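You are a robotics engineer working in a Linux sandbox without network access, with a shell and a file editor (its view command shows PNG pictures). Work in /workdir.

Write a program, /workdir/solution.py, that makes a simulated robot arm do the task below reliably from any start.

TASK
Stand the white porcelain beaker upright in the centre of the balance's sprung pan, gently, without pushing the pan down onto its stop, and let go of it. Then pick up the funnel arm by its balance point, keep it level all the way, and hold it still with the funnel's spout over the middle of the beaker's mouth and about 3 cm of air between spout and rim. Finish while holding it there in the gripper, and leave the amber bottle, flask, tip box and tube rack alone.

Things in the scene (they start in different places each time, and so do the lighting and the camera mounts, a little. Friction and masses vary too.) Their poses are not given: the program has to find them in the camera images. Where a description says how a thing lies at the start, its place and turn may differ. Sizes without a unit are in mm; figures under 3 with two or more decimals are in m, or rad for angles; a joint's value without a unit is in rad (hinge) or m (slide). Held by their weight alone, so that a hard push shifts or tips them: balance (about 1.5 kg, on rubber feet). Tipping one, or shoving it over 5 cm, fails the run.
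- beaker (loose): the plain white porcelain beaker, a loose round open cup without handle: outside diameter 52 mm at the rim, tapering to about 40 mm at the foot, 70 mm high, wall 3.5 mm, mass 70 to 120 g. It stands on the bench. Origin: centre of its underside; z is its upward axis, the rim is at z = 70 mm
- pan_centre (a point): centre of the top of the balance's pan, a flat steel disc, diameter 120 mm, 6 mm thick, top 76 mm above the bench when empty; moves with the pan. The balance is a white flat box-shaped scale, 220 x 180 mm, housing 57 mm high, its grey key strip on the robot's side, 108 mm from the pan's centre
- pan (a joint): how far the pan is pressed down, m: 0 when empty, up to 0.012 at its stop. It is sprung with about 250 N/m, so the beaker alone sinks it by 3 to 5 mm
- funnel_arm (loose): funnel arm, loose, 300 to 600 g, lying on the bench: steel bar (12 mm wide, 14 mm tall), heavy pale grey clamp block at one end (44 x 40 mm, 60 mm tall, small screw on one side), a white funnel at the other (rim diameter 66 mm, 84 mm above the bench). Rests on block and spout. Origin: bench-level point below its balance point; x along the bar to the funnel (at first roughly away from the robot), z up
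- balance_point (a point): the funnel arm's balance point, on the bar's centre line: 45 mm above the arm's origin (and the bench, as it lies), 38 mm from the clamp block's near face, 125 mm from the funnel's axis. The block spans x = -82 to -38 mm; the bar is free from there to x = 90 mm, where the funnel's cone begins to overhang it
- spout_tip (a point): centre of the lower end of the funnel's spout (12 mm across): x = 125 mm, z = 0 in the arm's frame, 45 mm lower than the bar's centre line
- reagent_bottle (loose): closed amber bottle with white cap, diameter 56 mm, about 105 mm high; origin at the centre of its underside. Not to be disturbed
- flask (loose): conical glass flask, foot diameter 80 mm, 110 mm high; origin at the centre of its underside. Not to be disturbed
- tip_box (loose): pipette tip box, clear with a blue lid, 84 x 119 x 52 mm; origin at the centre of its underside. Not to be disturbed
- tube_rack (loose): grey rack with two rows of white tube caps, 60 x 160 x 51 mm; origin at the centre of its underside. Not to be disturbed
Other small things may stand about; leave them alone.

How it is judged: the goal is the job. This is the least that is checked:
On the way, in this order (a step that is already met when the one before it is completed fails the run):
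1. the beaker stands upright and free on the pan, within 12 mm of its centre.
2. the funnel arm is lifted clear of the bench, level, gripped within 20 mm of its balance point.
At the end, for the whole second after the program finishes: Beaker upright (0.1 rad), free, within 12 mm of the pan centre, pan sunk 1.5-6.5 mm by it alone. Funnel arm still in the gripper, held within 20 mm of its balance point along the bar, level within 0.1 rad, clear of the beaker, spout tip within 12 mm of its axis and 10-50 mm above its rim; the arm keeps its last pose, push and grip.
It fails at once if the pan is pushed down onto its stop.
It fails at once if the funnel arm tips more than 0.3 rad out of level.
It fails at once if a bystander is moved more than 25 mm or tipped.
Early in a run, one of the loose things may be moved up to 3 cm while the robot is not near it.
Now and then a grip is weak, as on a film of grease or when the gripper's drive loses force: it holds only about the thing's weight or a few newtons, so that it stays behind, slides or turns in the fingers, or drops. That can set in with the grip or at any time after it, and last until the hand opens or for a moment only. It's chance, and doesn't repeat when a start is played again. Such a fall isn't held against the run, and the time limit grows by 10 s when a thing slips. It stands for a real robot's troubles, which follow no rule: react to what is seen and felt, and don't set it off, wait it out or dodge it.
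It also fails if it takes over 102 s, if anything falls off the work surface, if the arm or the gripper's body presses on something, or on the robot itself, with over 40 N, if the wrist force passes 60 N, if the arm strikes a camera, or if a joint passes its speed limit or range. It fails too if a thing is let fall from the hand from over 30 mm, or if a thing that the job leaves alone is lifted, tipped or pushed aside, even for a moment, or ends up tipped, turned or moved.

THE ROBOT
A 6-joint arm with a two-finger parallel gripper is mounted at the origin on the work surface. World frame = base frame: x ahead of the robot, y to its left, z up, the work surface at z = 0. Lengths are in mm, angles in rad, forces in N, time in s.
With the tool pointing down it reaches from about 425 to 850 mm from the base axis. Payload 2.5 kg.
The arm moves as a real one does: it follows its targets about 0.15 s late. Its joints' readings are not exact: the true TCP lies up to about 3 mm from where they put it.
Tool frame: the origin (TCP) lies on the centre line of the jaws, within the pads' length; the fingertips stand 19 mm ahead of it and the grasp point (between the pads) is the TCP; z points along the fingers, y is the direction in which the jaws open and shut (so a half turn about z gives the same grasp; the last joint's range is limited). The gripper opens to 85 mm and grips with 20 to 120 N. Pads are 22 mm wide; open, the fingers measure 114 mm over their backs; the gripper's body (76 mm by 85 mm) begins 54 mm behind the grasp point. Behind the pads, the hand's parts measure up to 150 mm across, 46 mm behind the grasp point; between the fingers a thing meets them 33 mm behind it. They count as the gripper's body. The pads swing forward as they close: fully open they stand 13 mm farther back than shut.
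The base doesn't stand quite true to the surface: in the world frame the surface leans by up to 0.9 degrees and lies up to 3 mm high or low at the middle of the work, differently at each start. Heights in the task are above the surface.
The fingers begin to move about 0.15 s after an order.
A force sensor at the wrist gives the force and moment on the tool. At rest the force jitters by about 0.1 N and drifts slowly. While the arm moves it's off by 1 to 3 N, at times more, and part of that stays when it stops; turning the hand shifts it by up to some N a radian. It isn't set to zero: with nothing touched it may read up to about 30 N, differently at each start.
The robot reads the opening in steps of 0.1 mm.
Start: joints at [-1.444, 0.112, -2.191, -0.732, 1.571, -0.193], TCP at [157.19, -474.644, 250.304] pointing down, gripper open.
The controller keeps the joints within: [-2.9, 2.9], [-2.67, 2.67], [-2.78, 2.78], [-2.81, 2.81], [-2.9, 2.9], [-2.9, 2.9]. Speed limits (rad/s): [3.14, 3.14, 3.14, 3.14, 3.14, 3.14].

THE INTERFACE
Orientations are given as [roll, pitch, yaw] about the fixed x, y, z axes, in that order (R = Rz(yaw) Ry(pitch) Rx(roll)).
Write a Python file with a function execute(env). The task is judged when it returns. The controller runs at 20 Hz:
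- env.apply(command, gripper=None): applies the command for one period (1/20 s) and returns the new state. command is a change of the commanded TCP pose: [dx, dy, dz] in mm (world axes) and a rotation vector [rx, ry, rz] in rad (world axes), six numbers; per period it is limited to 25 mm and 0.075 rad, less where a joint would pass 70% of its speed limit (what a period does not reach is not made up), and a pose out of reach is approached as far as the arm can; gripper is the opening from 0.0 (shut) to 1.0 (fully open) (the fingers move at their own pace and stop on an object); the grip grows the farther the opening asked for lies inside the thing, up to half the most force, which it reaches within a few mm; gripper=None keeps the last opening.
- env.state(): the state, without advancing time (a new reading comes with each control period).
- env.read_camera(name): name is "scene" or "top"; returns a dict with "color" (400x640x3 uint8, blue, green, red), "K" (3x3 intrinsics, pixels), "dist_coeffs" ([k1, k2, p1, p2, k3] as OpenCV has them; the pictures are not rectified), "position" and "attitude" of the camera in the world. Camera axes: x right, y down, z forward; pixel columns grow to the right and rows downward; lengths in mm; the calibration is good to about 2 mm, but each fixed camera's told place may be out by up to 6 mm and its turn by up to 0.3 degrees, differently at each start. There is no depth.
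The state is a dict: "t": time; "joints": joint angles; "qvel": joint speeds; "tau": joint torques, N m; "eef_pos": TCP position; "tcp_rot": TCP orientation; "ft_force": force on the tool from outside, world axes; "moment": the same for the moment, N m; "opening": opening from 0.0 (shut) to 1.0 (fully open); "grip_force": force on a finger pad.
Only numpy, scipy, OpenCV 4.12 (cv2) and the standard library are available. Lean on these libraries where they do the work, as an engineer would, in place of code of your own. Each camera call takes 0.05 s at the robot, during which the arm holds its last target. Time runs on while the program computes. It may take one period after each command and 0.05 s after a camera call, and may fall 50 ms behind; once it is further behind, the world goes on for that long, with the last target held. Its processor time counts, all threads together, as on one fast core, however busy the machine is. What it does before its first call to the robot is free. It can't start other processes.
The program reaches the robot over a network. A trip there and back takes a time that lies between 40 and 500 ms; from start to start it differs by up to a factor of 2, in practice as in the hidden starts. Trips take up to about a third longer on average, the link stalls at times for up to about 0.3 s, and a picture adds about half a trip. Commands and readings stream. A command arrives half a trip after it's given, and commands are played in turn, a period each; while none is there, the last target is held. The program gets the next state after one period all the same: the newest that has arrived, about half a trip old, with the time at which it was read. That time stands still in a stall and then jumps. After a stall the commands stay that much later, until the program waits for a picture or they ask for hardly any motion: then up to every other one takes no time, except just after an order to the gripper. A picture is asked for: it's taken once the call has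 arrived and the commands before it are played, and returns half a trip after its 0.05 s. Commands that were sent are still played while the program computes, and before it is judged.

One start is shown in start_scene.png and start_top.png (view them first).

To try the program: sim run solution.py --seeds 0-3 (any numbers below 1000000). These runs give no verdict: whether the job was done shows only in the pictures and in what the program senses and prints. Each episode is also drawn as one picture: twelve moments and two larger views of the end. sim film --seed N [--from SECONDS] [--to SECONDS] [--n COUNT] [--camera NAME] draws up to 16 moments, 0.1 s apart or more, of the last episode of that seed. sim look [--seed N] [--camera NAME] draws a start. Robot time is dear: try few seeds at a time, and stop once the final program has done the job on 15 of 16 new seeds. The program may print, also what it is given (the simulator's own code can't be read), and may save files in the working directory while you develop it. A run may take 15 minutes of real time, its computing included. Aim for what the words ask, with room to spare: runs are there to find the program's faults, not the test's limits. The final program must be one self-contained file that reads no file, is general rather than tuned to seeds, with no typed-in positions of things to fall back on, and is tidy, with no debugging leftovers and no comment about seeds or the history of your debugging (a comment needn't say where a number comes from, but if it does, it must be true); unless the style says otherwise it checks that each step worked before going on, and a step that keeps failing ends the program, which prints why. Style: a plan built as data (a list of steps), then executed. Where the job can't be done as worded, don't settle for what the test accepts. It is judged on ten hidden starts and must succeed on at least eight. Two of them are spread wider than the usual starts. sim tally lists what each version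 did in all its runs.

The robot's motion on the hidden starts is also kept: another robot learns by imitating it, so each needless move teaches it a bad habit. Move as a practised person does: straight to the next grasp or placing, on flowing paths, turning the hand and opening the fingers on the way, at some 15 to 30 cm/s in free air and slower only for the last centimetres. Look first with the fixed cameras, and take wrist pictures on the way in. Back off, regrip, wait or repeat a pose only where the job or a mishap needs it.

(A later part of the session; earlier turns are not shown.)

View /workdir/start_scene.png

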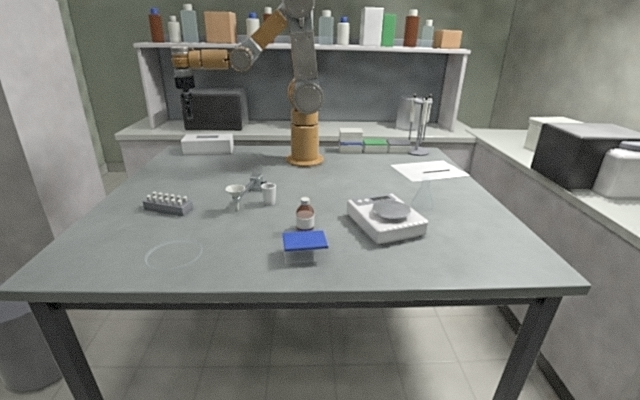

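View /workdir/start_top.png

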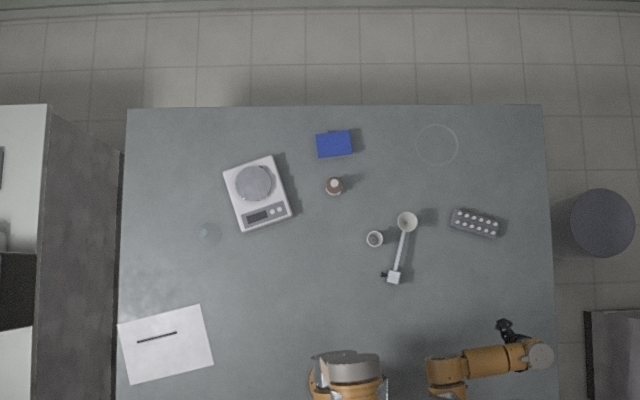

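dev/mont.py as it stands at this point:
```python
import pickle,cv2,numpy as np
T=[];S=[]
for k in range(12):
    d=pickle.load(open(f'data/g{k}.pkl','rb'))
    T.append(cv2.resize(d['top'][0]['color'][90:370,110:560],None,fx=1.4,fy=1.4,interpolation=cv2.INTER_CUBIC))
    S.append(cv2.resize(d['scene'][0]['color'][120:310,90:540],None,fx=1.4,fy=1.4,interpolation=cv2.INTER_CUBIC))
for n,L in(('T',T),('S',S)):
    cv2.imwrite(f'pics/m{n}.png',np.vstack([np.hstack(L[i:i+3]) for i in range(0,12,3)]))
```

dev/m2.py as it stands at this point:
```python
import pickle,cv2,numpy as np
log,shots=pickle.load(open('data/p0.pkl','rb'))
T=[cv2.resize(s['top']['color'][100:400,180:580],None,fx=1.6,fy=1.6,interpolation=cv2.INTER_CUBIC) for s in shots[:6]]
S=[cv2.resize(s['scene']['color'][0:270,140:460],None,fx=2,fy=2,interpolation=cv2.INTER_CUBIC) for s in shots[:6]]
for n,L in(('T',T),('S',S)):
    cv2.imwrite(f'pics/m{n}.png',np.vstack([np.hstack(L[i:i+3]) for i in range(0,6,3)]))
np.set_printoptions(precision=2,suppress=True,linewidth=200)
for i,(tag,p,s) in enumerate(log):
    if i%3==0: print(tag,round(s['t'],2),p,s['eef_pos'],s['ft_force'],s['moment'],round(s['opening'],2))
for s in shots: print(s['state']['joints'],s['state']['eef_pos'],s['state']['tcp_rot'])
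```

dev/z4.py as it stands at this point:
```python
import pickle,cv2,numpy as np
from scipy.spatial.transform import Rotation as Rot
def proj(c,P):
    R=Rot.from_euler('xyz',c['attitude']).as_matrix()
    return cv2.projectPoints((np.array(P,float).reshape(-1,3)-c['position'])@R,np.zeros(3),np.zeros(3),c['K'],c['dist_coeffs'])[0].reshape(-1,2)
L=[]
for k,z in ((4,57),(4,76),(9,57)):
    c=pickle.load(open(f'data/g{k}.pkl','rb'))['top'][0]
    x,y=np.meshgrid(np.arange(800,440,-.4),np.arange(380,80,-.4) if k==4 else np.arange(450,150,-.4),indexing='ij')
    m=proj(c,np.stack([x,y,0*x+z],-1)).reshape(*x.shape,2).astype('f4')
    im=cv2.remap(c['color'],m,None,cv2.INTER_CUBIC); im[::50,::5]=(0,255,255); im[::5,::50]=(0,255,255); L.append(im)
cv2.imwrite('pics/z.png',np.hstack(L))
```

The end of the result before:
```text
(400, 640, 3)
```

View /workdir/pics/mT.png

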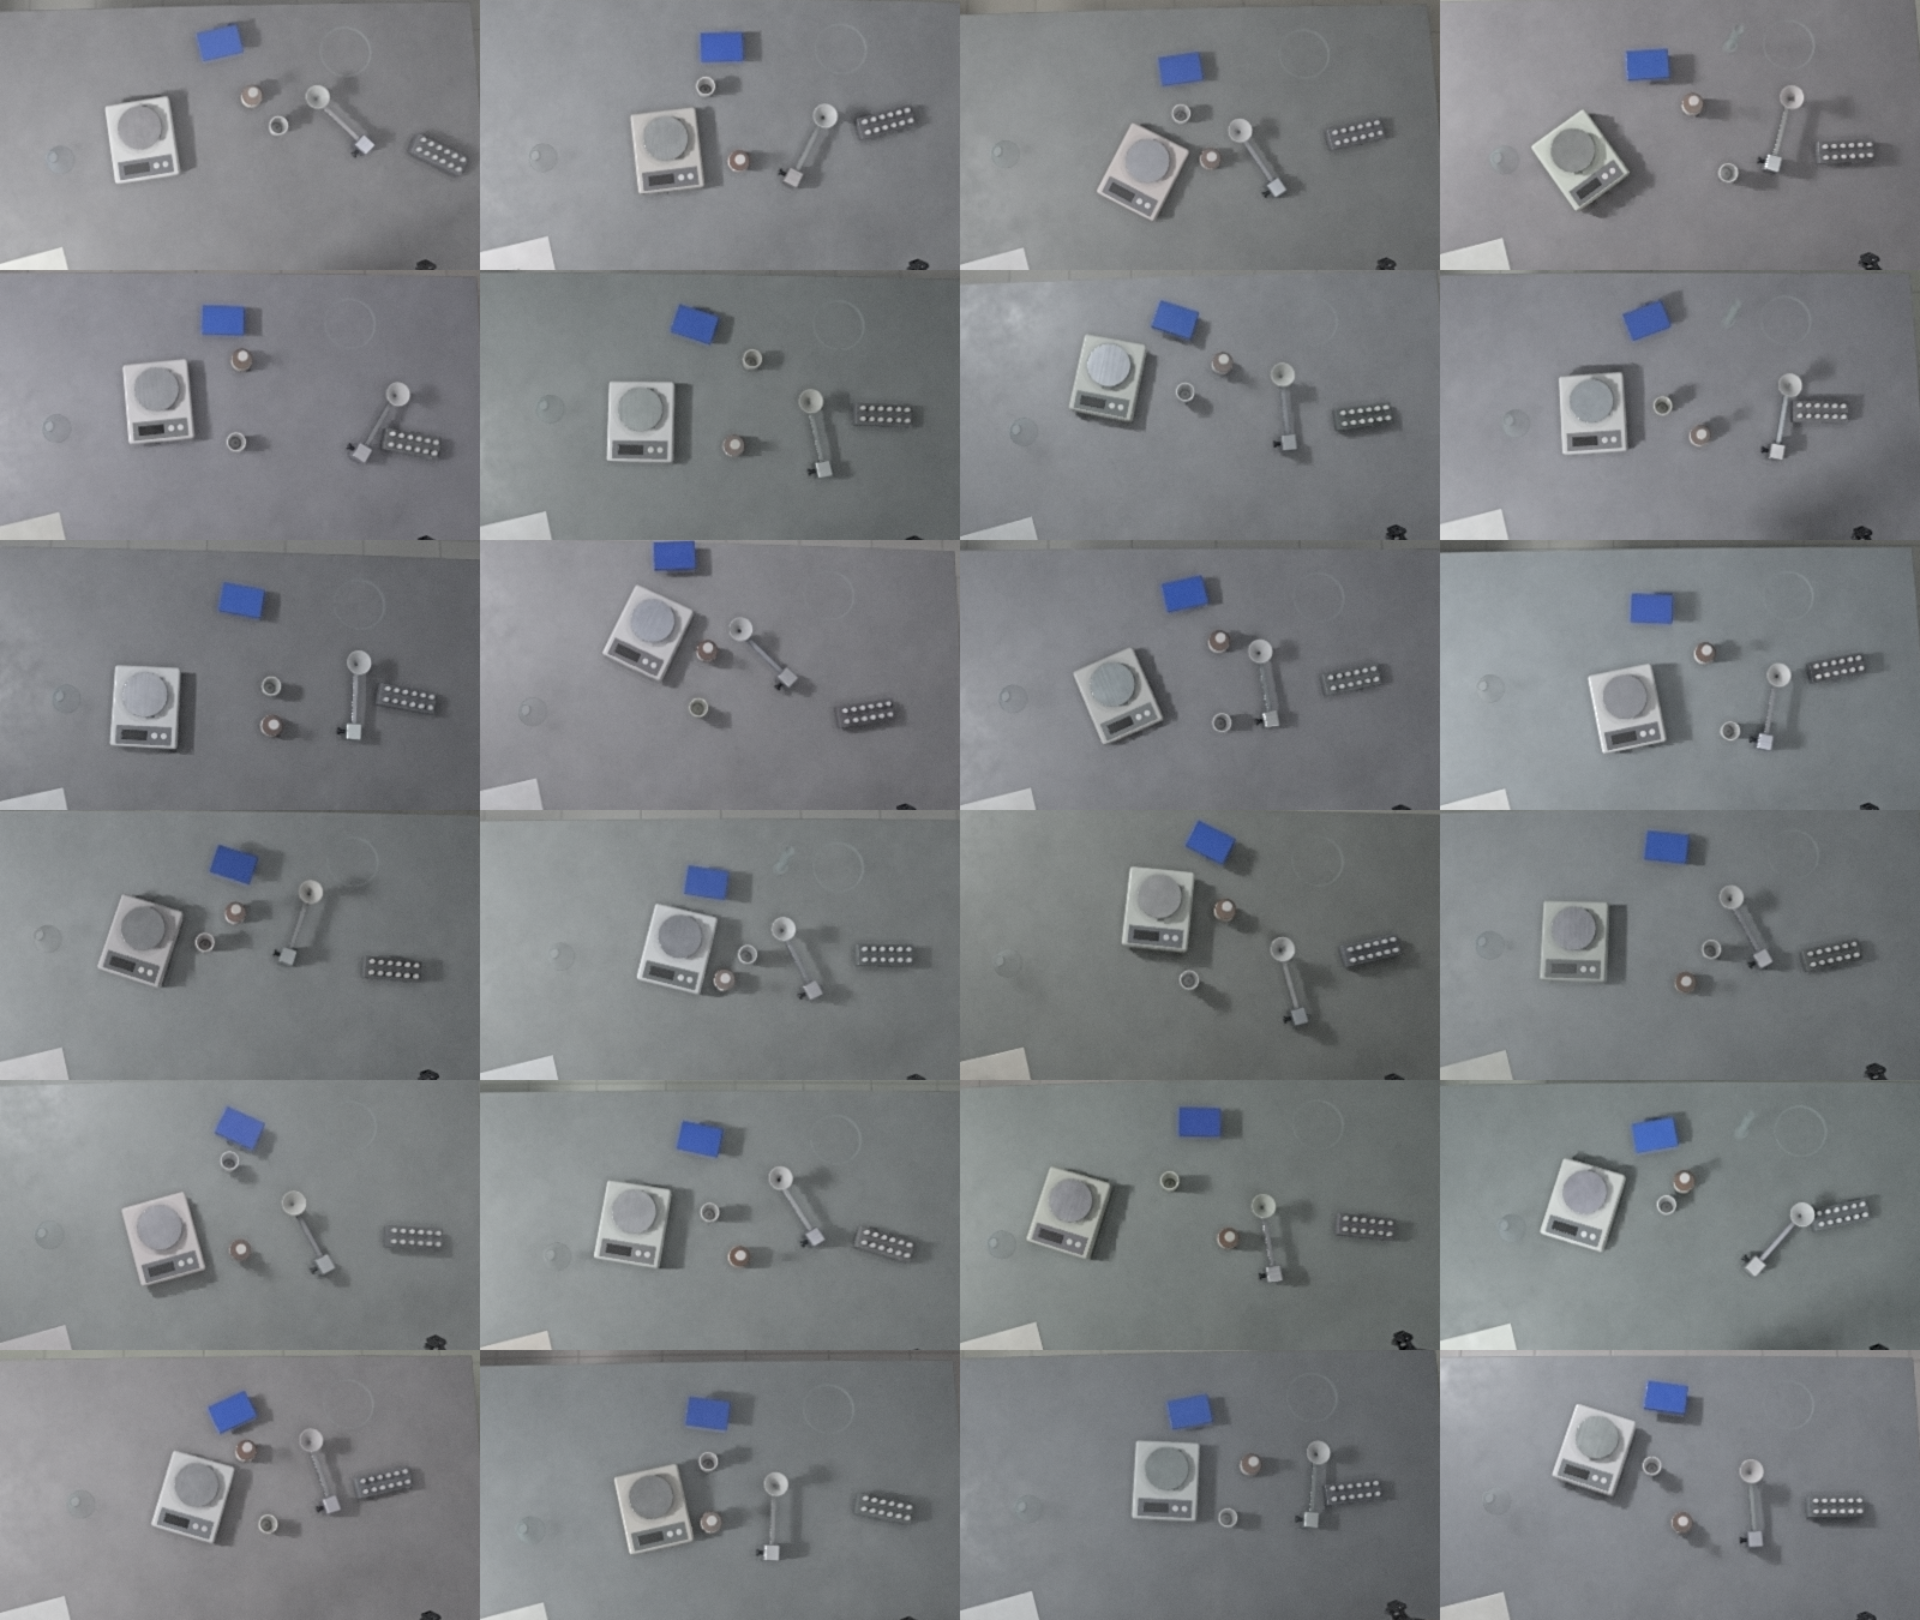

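```bash
cd /workdir; cat > dev/p1.py <<'E'
"""Stand the beaker on the balance's pan, then hold the funnel arm's spout over it.

Things are found by matching their known outlines to the edges in the pictures. The cameras'
told poses are corrected by finding the robot's own hand in the same way. The job is a list of
steps (see build_plan); each step checks its result, and after a mishap the hand is freed, the
bench is surveyed again and a new plan is built. Units: mm, rad, N, s.
"""
from collections import Counter
from dataclasses import dataclass
from itertools import product
from typing import Callable

import cv2
import numpy as np
from scipy.ndimage import gaussian_filter1d
from scipy.optimize import least_squares
from scipy.spatial.transform import Rotation, Slerp

cv2.setNumThreads(1)

# The things.
BEAKER_HEIGHT, BEAKER_RADIUS = 70.0, 26.0
PAN_HEIGHT, PAN_STIFFNESS, PAN_SINK = 76.0, 0.25, 4.0
BAR_HEIGHT, BAR_WIDTH = 45.0, 12.0
FUNNEL_REACH, FUNNEL_HEIGHT = 125.0, 84.0
SPOUT_GAP = 30.0

# The robot.
PERIOD = 0.05
FULL_OPENING = 85.0
FINGER_THICKNESS = 14.5
INNER_REACH, OUTER_REACH = 445.0, 840.0
WRIST_OFFSET = 96.0  # sideways distance of the wrist link from the base axis

UP = np.array([0.0, 0.0, 1.0])


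class Mishap(Exception):
    """A step did not have the result it should have."""


# ---------------------------------------------------------------- shapes

def place(points, pose):
    """Points of a thing's frame in the world, for one pose (x, y, z, yaw) or an array of poses."""
    pose = np.asarray(pose, float)[..., None, :]
    x, y, z = np.asarray(points, float).reshape(-1, 3).T
    cos, sin = np.cos(pose[..., 3]), np.sin(pose[..., 3])
    return np.stack([pose[..., 0] + cos * x - sin * y, pose[..., 1] + sin * x + cos * y,
                     pose[..., 2] + z], axis=-1)


def circle(radius, z, x=0.0, y=0.0, spacing=5.0):
    """A level, anticlockwise loop of points."""
    angle = np.linspace(0, 2 * np.pi, max(8, int(2 * np.pi * radius / spacing)), endpoint=False)
    return np.c_[x + radius * np.cos(angle), y + radius * np.sin(angle), np.full(angle.size, z)]


def rectangle(x0, x1, y0, y1, z, spacing=8.0):
    """A level, anticlockwise loop of points."""
    corners = np.array([[x0, y0, z], [x1, y0, z], [x1, y1, z], [x0, y1, z]], float)
    return np.vstack([np.linspace(a, b, int(np.ceil(np.linalg.norm(b - a) / spacing)), endpoint=False)
                      for a, b in zip(corners, np.roll(corners, -1, axis=0))])


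def box(xs, ys, zs):
    return np.array(list(product(xs, ys, zs)), float)


def cylinder(radius, z0, z1):
    return np.vstack([circle(radius, z0), circle(radius, z1)])


LIGHT, DARK, EITHER = 1, -1, 0  # how the inside of a loop looks beside its outside


class Outline:
    """The edges that a thing shows from above, as short pieces of (loop, shade) pairs."""

    def __init__(self, *loops):
        self.starts = np.vstack([loop for loop, _ in loops])
        self.ends = np.vstack([np.roll(loop, -1, axis=0) for loop, _ in loops])
        self.shades = np.concatenate([np.full(len(loop), shade) for loop, shade in loops])


@dataclass(frozen=True)
class Model:
    outline: Outline
    yaws: np.ndarray  # the turns to try in a search
    least_score: float
    hull: np.ndarray  # points on its upper edges, which the hand must clear


NO_TURN = np.zeros(1)
FUNNEL_RIM = circle(33, FUNNEL_HEIGHT, x=FUNNEL_REACH)
FUNNEL = Outline((FUNNEL_RIM - [FUNNEL_REACH, 0, FUNNEL_HEIGHT], LIGHT))
MODELS = {
    "balance": Model(  # origin below the pan's centre
        Outline((circle(60, PAN_HEIGHT), EITHER),
                (rectangle(-140, 80, -90, 90, 53, 16), LIGHT),
                (rectangle(-132, -84, -75, 75, 57), DARK),
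                (rectangle(-122, -94, -12, 58, 57), DARK),
                (circle(9, 58, -108, -30), LIGHT), (circle(9, 58, -108, -55), LIGHT)),
        np.arange(-1.3, 1.31, 0.1), 0.15,
        np.vstack([rectangle(-140, 80, -90, 90, 57, 4), circle(60, PAN_HEIGHT)])),
    "funnel arm": Model(
        Outline((FUNNEL_RIM, LIGHT), (rectangle(-82, -38, -20, 20, 59, 5), LIGHT),
                (rectangle(-36, 88, -6, 6, 51, 12), LIGHT), (rectangle(-68, -52, 24, 42, 40), DARK)),
        np.arange(-1.5, 1.51, 0.07), 0.12,
        np.vstack([FUNNEL_RIM, rectangle(-82, -38, -20, 42, 60, 4), rectangle(-38, 90, -6, 6, 52, 4)])),
    "beaker": Model(
        Outline((circle(27.5, BEAKER_HEIGHT), LIGHT), (circle(20.5, BEAKER_HEIGHT, spacing=4), DARK)),
        NO_TURN, 0.12, circle(BEAKER_RADIUS, BEAKER_HEIGHT)),
    "bottle": Model(
        Outline((circle(14, 104, spacing=3), LIGHT), (circle(28, 62, spacing=8), EITHER)),
        NO_TURN, 0.15, np.vstack([circle(28, 80), circle(21, 92), circle(15, 106)])),
    "rack": Model(
        Outline(*[(circle(7, 50, x, y), LIGHT) for x in (-14, 14) for y in np.arange(-60, 61, 24)]),
        np.arange(-1.5, 1.51, 0.1), 0.15, rectangle(-30, 30, -80, 80, 51, 3)),
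}


def _open_hand():
    """Convex parts of the black, fully open gripper: x across the pads, y along the jaws, z up."""
    profiles = [  # half width in x, corners in (y, z)
        (17, [(0, 95), (41, 95), (41, 76), (24, 54), (0, 54)]),
        (9, [(35, 93), (68, 93), (68, 83), (35, 83)]),
        (11, [(57, 92), (68, 94), (75, 38), (64, 38)]),
        (19, [(12, 70), (22, 80), (54, 44), (44, 34)]),
        (13, [(44, 44), (74, 46), (75, 34), (56, 30), (44, 30)]),
        (11, [(47, 32), (56, 32), (55, -6), (47, -6)]),
    ]
    return [cylinder(37, 94, 148)] + [
        np.array([(x, side * y, z) for x in (-half, half) for y, z in corners], float)
        for half, corners in profiles for side in (-1, 1)]


OPEN_HAND = _open_hand()
WRIST = [cylinder(36, 150, 258), box((-260, 0), (-36, 36), (195, 235)),
         box((-265, -170), (-160, 55), (170, 260))]  # x along the wrist link, away from the base


def hand_parts(position, yaw):
    """The world points of the open gripper's parts, and of the wrist's parts above it."""
    link = np.arctan2(position[1], position[0]) - np.arcsin(WRIST_OFFSET / np.hypot(*position[:2]))
    return ([place(part, [*position, yaw]) for part in OPEN_HAND],
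            [place(part, [*position, link]) for part in WRIST])


# ---------------------------------------------------------------- seeing

class Camera:
    """A fixed camera, whose told pose is corrected from sightings of the hand."""

    POSE_SPREAD = np.array([3.0] * 3 + [0.0026] * 3)
    PIXEL_SPREAD = 0.3

    def __init__(self, picture):
        self.matrix, self.distortion = np.array(picture["K"]), np.array(picture["dist_coeffs"])
        self.told_position = np.array(picture["position"])
        self.told_turn = Rotation.from_euler("xyz", picture["attitude"])
        self.points, self.pixels = [], []
        self._correct(np.zeros(6))

    def _correct(self, error):
        shift = error * self.POSE_SPREAD
        self.position = self.told_position + shift[:3]
        self.axes = (Rotation.from_rotvec(shift[3:]) * self.told_turn).as_matrix()

    def project(self, points):
        local = (points - self.position) @ self.axes
        x, y = local[..., 0] / local[..., 2], local[..., 1] / local[..., 2]
        k1, k2, p1, p2, k3 = self.distortion
        r2 = x * x + y * y
        radial = 1 + r2 * (k1 + r2 * (k2 + r2 * k3)) + 2 * (p1 * y + p2 * x)
        return np.stack([self.matrix[0, 0] * (x * radial + p2 * r2) + self.matrix[0, 2],
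                         self.matrix[1, 1] * (y * radial + p1 * r2) + self.matrix[1, 2]], axis=-1)

    def calibrate(self, point, pixel):
        """Take in that a known world point was seen at this pixel."""
        self.points.append(point)
        self.pixels.append(pixel)

        def residuals(error):
            self._correct(error)
            misses = self.project(np.array(self.points)) - self.pixels
            return np.r_[error, misses.ravel() / self.PIXEL_SPREAD]

        self._correct(least_squares(residuals, np.zeros(6), method="lm").x)

    def slide(self, point, height):
        """The point at another height that shows at the same pixel."""
        ray = point - self.position
        return self.position + ray * (height - self.position[2]) / ray[2]


def edges_of(grey):
    """Brightness gradients, with the strong ones toned down so that no single edge dominates."""
    smooth = cv2.GaussianBlur(grey, (0, 0), 0.6)
    gradient = np.dstack([cv2.Scharr(smooth, -1, 1, 0), cv2.Scharr(smooth, -1, 0, 1)]) / 32
    return gradient / np.sqrt(np.linalg.norm(gradient, axis=2, keepdims=True) + 0.03)


def climb(score, start, steps, rounds=5):
    """Maximise a vectorised score on ever finer grids; a step of 0 holds that coordinate."""
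    grid = np.array(list(product(*[step * np.arange(-2, 3) if step else [0] for step in steps])))
    best = np.array(start, float)
    for level in range(rounds):
        trials = best + grid / 2 ** level
        scores = score(trials)
        best = trials[np.argmax(scores)]
    return best, scores.max()


def silhouette(parts, shape):
    mask = np.zeros(shape, np.uint8)
    for pixels in parts:
        cv2.fillConvexPoly(mask, cv2.convexHull(np.round(pixels).astype(np.int32)), 1)
    return mask


class Picture:
    """One picture, and the means to find outlines in it."""

    MAP_STEP = 4.0

    def __init__(self, camera, colour):
        self.camera, self.colour = camera, colour
        grey = cv2.cvtColor(colour, cv2.COLOR_BGR2GRAY).astype(np.float32)
        self.grey = grey / np.median(grey[150:300, 160:480])
        self.edges = edges_of(self.grey)

    def _edge_strength(self, pixels, normals):
        found = cv2.remap(self.edges, pixels.astype(np.float32), None, cv2.INTER_CUBIC)
        return found[..., 0] * normals[..., 0] + found[..., 1] * normals[..., 1]

    def score(self, outline, poses):
        """How well the picture bears out an outline at each of the poses."""
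        starts = self.camera.project(place(outline.starts, poses))
        ends = self.camera.project(place(outline.ends, poses))
        inward = (ends - starts)[..., ::-1] * [1, -1]
        inward /= np.linalg.norm(inward, axis=-1, keepdims=True)
        strength = self._edge_strength((starts + ends) / 2, inward)
        return np.where(outline.shades == EITHER, np.abs(strength), strength * outline.shades).mean(axis=-1)

    def search(self, model, centre, reach, count=3):
        """The best few (pose, score) of a thing standing at centre's height within reach (x, y) of it."""
        outline, step = model.outline, self.MAP_STEP
        half = int(np.linalg.norm(outline.starts[:, :2], axis=1).max() / step) + 2
        xs, ys = (c + step * np.arange(-(n := int(r / step) + half), n + 1) for c, r in zip(centre, reach))
        level = centre[2] + np.median(outline.starts[:, 2])
        plane = np.stack(np.broadcast_arrays(xs[None, :], ys[:, None], level), axis=-1)
        edges = edges_of(cv2.remap(self.grey, self.camera.project(plane).astype(np.float32), None,
                                   cv2.INTER_LINEAR))
        fits = []
        for yaw in model.yaws:
            starts, ends = (place(p, [0, 0, 0, yaw])[:, :2] for p in (outline.starts, outline.ends))
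            inward = (ends - starts)[:, ::-1] * [-1, 1]
            inward *= (outline.shades / np.linalg.norm(inward, axis=1))[:, None]
            columns, rows = np.round((starts + ends) / 2 / step + half).astype(int).T
            template = np.zeros((2 * half + 1, 2 * half + 1, 2), np.float32)
            np.add.at(template, (rows, columns), inward)
            fits.append(cv2.matchTemplate(edges, template, cv2.TM_CCORR))
        fit, turn = np.max(fits, axis=0), np.argmax(fits, axis=0)
        found = []
        for _ in range(count):
            column, row = cv2.minMaxLoc(fit)[3]
            guess = [xs[column + half], ys[row + half], centre[2], model.yaws[turn[row, column]]]
            found.append(self.refine(model, guess))
            cv2.circle(fit, (column, row), 4, -np.inf, -1)
        return sorted(found, key=lambda item: -item[1])

    def refine(self, model, pose):
        turn_step = 0.03 if len(model.yaws) > 1 else 0
        return climb(lambda poses: self.score(model.outline, poses), pose, (2, 2, 0, turn_step), 4)

    def find_hand(self, position, yaw):
        """How many pixels from its expected place the open gripper shows, and the score of that."""
        zoom = 4
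        gripper, wrist = ([self.camera.project(part) for part in parts] for parts in hand_parts(position, yaw))
        corner = np.vstack(gripper).min(axis=0) - 3
        shape = (zoom * (np.vstack(gripper).max(axis=0) + 3 - corner)).astype(int)[::-1]
        black, cover = (silhouette([zoom * (part - corner) for part in parts], shape)
                        for parts in (gripper, wrist))
        soft = cv2.GaussianBlur(black.astype(np.float32), (0, 0), 2)
        outward = -np.dstack(np.gradient(soft)[::-1])
        border = black - cv2.erode(black, None)
        rows, columns = np.nonzero(border > cv2.dilate(cover, None, iterations=zoom))
        normals = outward[rows, columns][::3]
        normals /= np.linalg.norm(normals, axis=1, keepdims=True) + 1e-6
        pixels = (np.c_[columns, rows] / zoom + corner)[::3]

        def score(shifts):
            return self._edge_strength(pixels + shifts[:, None], normals).mean(axis=1)

        shifts = np.array(list(product(np.arange(-7.0, 8), repeat=2)))
        self.dbg = pixels
        return climb(score, shifts[np.argmax(score(shifts))], (0.4, 0.4), 3)
E
cat > dev/t1.py <<'E'
import sys,pickle,time; sys.path.insert(0,'dev')
from p1 import *
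np.set_printoptions(precision=2,suppress=True,linewidth=200)
g=[pickle.load(open(f'data/g{k}.pkl','rb'))['top'][0] for k in range(12)]
for i in range(2,26): g.append(dict(g[5],color=cv2.imread(f'pics/look_{i}.png')))
L=[];res=[]
for k,c in enumerate(g):
    cam=Camera(c); p=Picture(cam,c['color']); t=time.time(); im=cv2.resize(c['color'],None,fx=2,fy=2,interpolation=cv2.INTER_CUBIC); s='';r={}
    for n,m in MODELS.items():
        f=p.search(m,(610,0,0),(290,660)); r[n]=f[0][0]
        o=[x for x in f if np.linalg.norm(x[0][:2]-f[0][0][:2])>10]
        s+=f' {n[:4]} {f[0][0][0]:.0f},{f[0][0][1]:.0f},{f[0][0][3]:.2f} {f[0][1]:.2f}/{o[0][1] if o else 0:.2f}|'
        for u,v in cam.project(place(m.outline.starts,f[0][0]))*2+.5: im[int(v+.5),int(u+.5)]=(0,0,255)
    print(k,s,round(time.time()-t,2)); L.append(im[220:560,380:1020]); res.append(r)
pickle.dump((g,res),open('data/all.pkl','wb'))
cv2.imwrite('pics/mT.png',np.vstack([np.hstack(L[i:i+3]) for i in range(12,24,3)]))
log,shots=pickle.load(open('data/p0.pkl','rb')); L=[]
for n in('top','scene'):
  row=[]
  for s in shots[:6]:
    c=s[n]; p=Picture(Camera(c),c['color']); st=s['state']; t=time.time()
    sh,sc=p.find_hand(st['eef_pos'],st['tcp_rot'][2]); print(n,sh,round(sc,2),round(time.time()-t,3))
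    im=cv2.resize(c['color'],None,fx=4,fy=4,interpolation=cv2.INTER_CUBIC)
    for u,v in (p.dbg+sh)*4+1.5: im[int(v+.5),int(u+.5)]=(0,0,255)
    u,v=((p.dbg+sh).mean(0)*4).astype(int); row.append(cv2.getRectSubPix(im,(320,320),(int(u),int(v))))
  L.append(np.hstack(row))
cv2.imwrite('pics/z.png',np.vstack(L))
E
OMP_NUM_THREADS=1 python3 dev/t1.py
```

View /workdir/pics/mT.png

View /workdir/pics/z.png

```text
0  bala 510,290,0.23 0.38/0.23| funn 442,-156,0.12 0.38/0.16| beak 649,71,0.00 0.39/0.12| bott 462,-14,0.00 0.32/0.23| rack 506,-494,-0.05 0.47/0.41| 0.62
1  bala 652,186,0.28 0.35/0.16| funn 507,-354,-0.38 0.35/0.18| beak 634,-170,0.00 0.41/0.14| bott 450,-75,0.00 0.36/0.21| rack 525,-517,-0.26 0.49/0.41| 0.59
2  bala 674,191,0.09 0.42/0.25| funn 591,-212,0.59 0.37/0.22| beak 619,-35,0.00 0.44/0.16| bott 492,-67,0.00 0.43/0.26| rack 588,-502,-0.10 0.51/0.45| 0.59
3  bala 686,136,-0.34 0.36/0.17| funn 520,-297,0.11 0.35/0.17| beak 652,-114,0.00 0.36/0.13| bott 503,-24,0.00 0.35/0.26| rack 484,-448,0.04 0.48/0.42| 0.6
4  bala 561,102,0.05 0.36/0.22| funn 452,-176,-0.23 0.33/0.18| beak 687,-126,0.00 0.34/0.11| bott 449,-65,0.00 0.33/0.21| rack 507,-448,-0.26 0.45/0.40| 0.58
5  bala 518,329,0.00 0.40/0.18| funn 512,-359,0.03 0.37/0.18| beak 513,-119,0.00 0.40/0.13| bott 646,-31,0.00 0.38/0.25| rack 570,-494,-0.02 0.52/0.43| 0.57
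6  bala 563,160,0.20 0.34/0.17| funn 473,-176,-0.11 0.35/0.17| beak 611,-99,0.00 0.35/0.17| bott 702,-43,0.00 0.37/0.25| rack 560,-514,-0.22 0.45/0.38| 0.58
7  bala 606,340,0.12 0.37/0.19| funn 456,-341,0.65 0.32/0.16| beak 628,-172,0.00 0.34/0.12| bott 467,-20,0.00 0.32/0.24| rack 546,-505,0.03 0.48/0.41| 0.59
8  bala 473,379,0.54 0.34/0.00| funn 517,-190,-0.30 0.37/0.18| beak 484,-6,0.00 0.40/0.13| bott 638,-18,0.00 0.36/0.26| rack 498,-502,-0.05 0.47/0.41| 0.59
9  bala 671,267,-0.03 0.33/0.22| funn 500,-207,-0.12 0.34/0.15| beak 521,46,0.00 0.41/0.15| bott 639,-44,0.00 0.35/0.23| rack 535,-446,0.09 0.46/0.40| 0.6
10  bala 600,236,0.20 0.37/0.18| funn 548,-261,-0.32 0.32/0.16| beak 557,-108,0.00 0.39/0.14| bott 468,-52,0.00 0.39/0.27| rack 500,-459,-0.26 0.50/0.42| 0.57
11  bala 489,176,-0.22 0.37/0.17| funn 401,-404,0.35 0.32/0.13| beak 537,-91,0.00 0.35/0.13| bott 633,-81,0.00 0.36/0.27| rack 509,-488,-0.22 0.48/0.41| 0.55
12  bala 574,243,0.15 0.36/0.19| funn 561,-332,0.78 0.35/0.15| beak 574,-136,0.00 0.38/0.20| bott 661,-68,0.00 0.32/0.24| rack 489,-591,-0.49 0.42/0.35| 0.55
13  bala 542,118,0.11 0.34/0.19| funn 485,-258,-0.49 0.33/0.14| beak 686,6,0.00 0.40/0.11| bott 481,-82,0.00 0.38/0.25| rack 584,-502,0.24 0.45/0.40| 0.55
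14  bala 483,113,-0.48 0.33/0.18| funn 455,-206,0.57 0.36/0.18| beak 610,20,0.00 0.38/0.13| bott 489,-59,0.00 0.34/0.25| rack 552,-470,0.21 0.48/0.41| 0.57
15  bala 513,262,0.62 0.38/0.16| funn 528,-302,-0.29 0.38/0.16| beak 446,-159,0.00 0.39/0.17| bott 640,-70,0.00 0.34/0.25| rack 501,-496,0.03 0.48/0.42| 0.56
16  bala 597,197,0.09 0.38/0.21| funn 466,-395,-0.57 0.35/0.19| beak 450,-18,0.00 0.40/0.16| bott 678,-40,0.00 0.36/0.24| rack 438,-510,-0.22 0.46/0.39| 0.59
17  bala 541,187,-0.03 0.38/0.21| funn 432,-299,0.18 0.34/0.19| beak 677,-122,0.00 0.37/0.14| bott 442,-68,0.00 0.33/0.24| rack 519,-490,-0.06 0.46/0.40| 0.57
18  bala 666,216,-0.21 0.32/0.19| funn 505,-268,0.08 0.30/0.16| beak 588,9,0.00 0.37/0.11| bott 671,-97,0.00 0.34/0.18| rack 516,-491,0.11 0.50/0.43| 0.58
19  bala 565,211,0.05 0.36/0.22| funn 477,-306,-0.21 0.37/0.16| beak 549,17,0.00 0.36/0.12| bott 468,-86,0.00 0.34/0.26| rack 530,-425,-0.04 0.47/0.39| 0.59
20  bala 500,228,-0.06 0.37/0.22| funn 452,-344,-0.09 0.43/0.20| beak 519,-115,0.00 0.43/0.14| bott 414,-116,0.00 0.40/0.25| rack 480,-499,-0.21 0.48/0.43| 0.57
21  bala 703,153,-0.45 0.35/0.19| funn 585,-176,0.77 0.31/0.17| beak 463,30,0.00 0.35/0.14| bott 622,1,0.00 0.38/0.22| rack 442,-437,0.13 0.49/0.42| 0.54
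22  bala 528,208,0.40 0.34/0.16| funn 487,-213,0.14 0.36/0.20| beak 420,-86,0.00 0.38/0.19| bott 647,-88,0.00 0.40/0.23| rack 536,-458,0.18 0.48/0.42| 0.54
23  bala 494,122,0.19 0.36/0.17| funn 424,-271,-0.22 0.32/0.15| beak 397,-162,0.00 0.35/0.18| bott 614,-104,0.00 0.40/0.27| rack 568,-476,0.17 0.50/0.41| 0.56
24  bala 600,234,-0.32 0.35/0.22| funn 575,-184,-0.36 0.31/0.17| beak 559,65,0.00 0.42/0.15| bott 644,-21,0.00 0.37/0.25| rack 479,-456,-0.12 0.49/0.43| 0.58
25  bala 576,79,-0.25 0.36/0.23| funn 478,-257,0.44 0.31/0.18| beak 524,-105,0.00 0.38/0.14| bott 456,-40,0.00 0.37/0.23| rack 519,-495,-0.03 0.49/0.42| 0.57
26  bala 686,78,-0.11 0.38/0.23| funn 412,-283,0.24 0.36/0.20| beak 456,1,0.00 0.42/0.18| bott 651,-105,0.00 0.38/0.25| rack 532,-514,0.21 0.50/0.44| 0.55
27  bala 599,259,-0.04 0.31/0.11| funn 566,-231,0.47 0.33/0.16| beak 538,-116,0.00 0.37/0.12| bott 450,-45,0.00 0.36/0.25| rack 520,-458,0.19 0.47/0.41| 0.54
28  bala 519,188,0.26 0.32/0.15| funn 468,-234,0.47 0.29/0.13| beak 702,-6,0.00 0.35/0.12| bott 456,-30,0.00 0.36/0.21| rack 482,-520,-0.09 0.42/0.35| 0.58
29  bala 563,204,-0.17 0.35/0.18| funn 540,-261,0.53 0.33/0.16| beak 558,-2,0.00 0.37/0.13| bott 438,-82,0.00 0.40/0.25| rack 465,-492,-0.31 0.46/0.40| 0.6
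30  bala 596,322,-0.31 0.35/0.19| funn 447,-220,0.15 0.33/0.15| beak 647,51,0.00 0.40/0.13| bott 488,-108,0.00 0.38/0.23| rack 514,-498,-0.13 0.46/0.41| 0.59
31  bala 616,229,-0.30 0.38/0.22| funn 452,-276,-0.75 0.42/0.20| beak 578,6,0.00 0.41/0.19| bott 647,-44,0.00 0.38/0.28| rack 548,-484,0.18 0.46/0.40| 0.59
32  bala 553,89,-0.29 0.34/0.19| funn 550,-264,0.30 0.30/0.13| beak 443,-104,0.00 0.36/0.12| bott 649,-52,0.00 0.37/0.21| rack 556,-437,0.20 0.44/0.38| 0.6
33  bala 520,158,0.21 0.36/0.18| funn 424,-172,-0.08 0.37/0.17| beak 616,-0,0.00 0.41/0.15| bott 450,-4,0.00 0.38/0.26| rack 481,-492,-0.23 0.47/0.41| 0.6
34  bala 598,60,-0.06 0.36/0.19| funn 510,-341,-0.12 0.35/0.18| beak 460,-104,0.00 0.36/0.16| bott 608,-175,0.00 0.36/0.26| rack 529,-463,0.10 0.50/0.41| 0.59
35  bala 687,195,-0.32 0.36/0.22| funn 460,-231,0.05 0.33/0.16| beak 605,45,0.00 0.39/0.13| bott 450,-36,0.00 0.36/0.24| rack 488,-468,-0.01 0.50/0.42| 0.6
top [-2.5  3. ] 0.3 0.004
top [-2.5  1.8] 0.37 0.002
top [-2.5  2. ] 0.37 0.002
top [-1.7  2.4] 0.43 0.002
top [-2.3  1.1] 0.35 0.002
top [-3.2  1.3] 0.42 0.002
scene [-6.   2.8] 0.09 0.003
scene [-0.7  0.1] 0.25 0.005
scene [-0.4 -0.3] 0.31 0.003
scene [-1.2  0.5] 0.3 0.003
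scene [-1.1  0.3] 0.29 0.005
scene [-1.5 -0.3] 0.32 0.005
```

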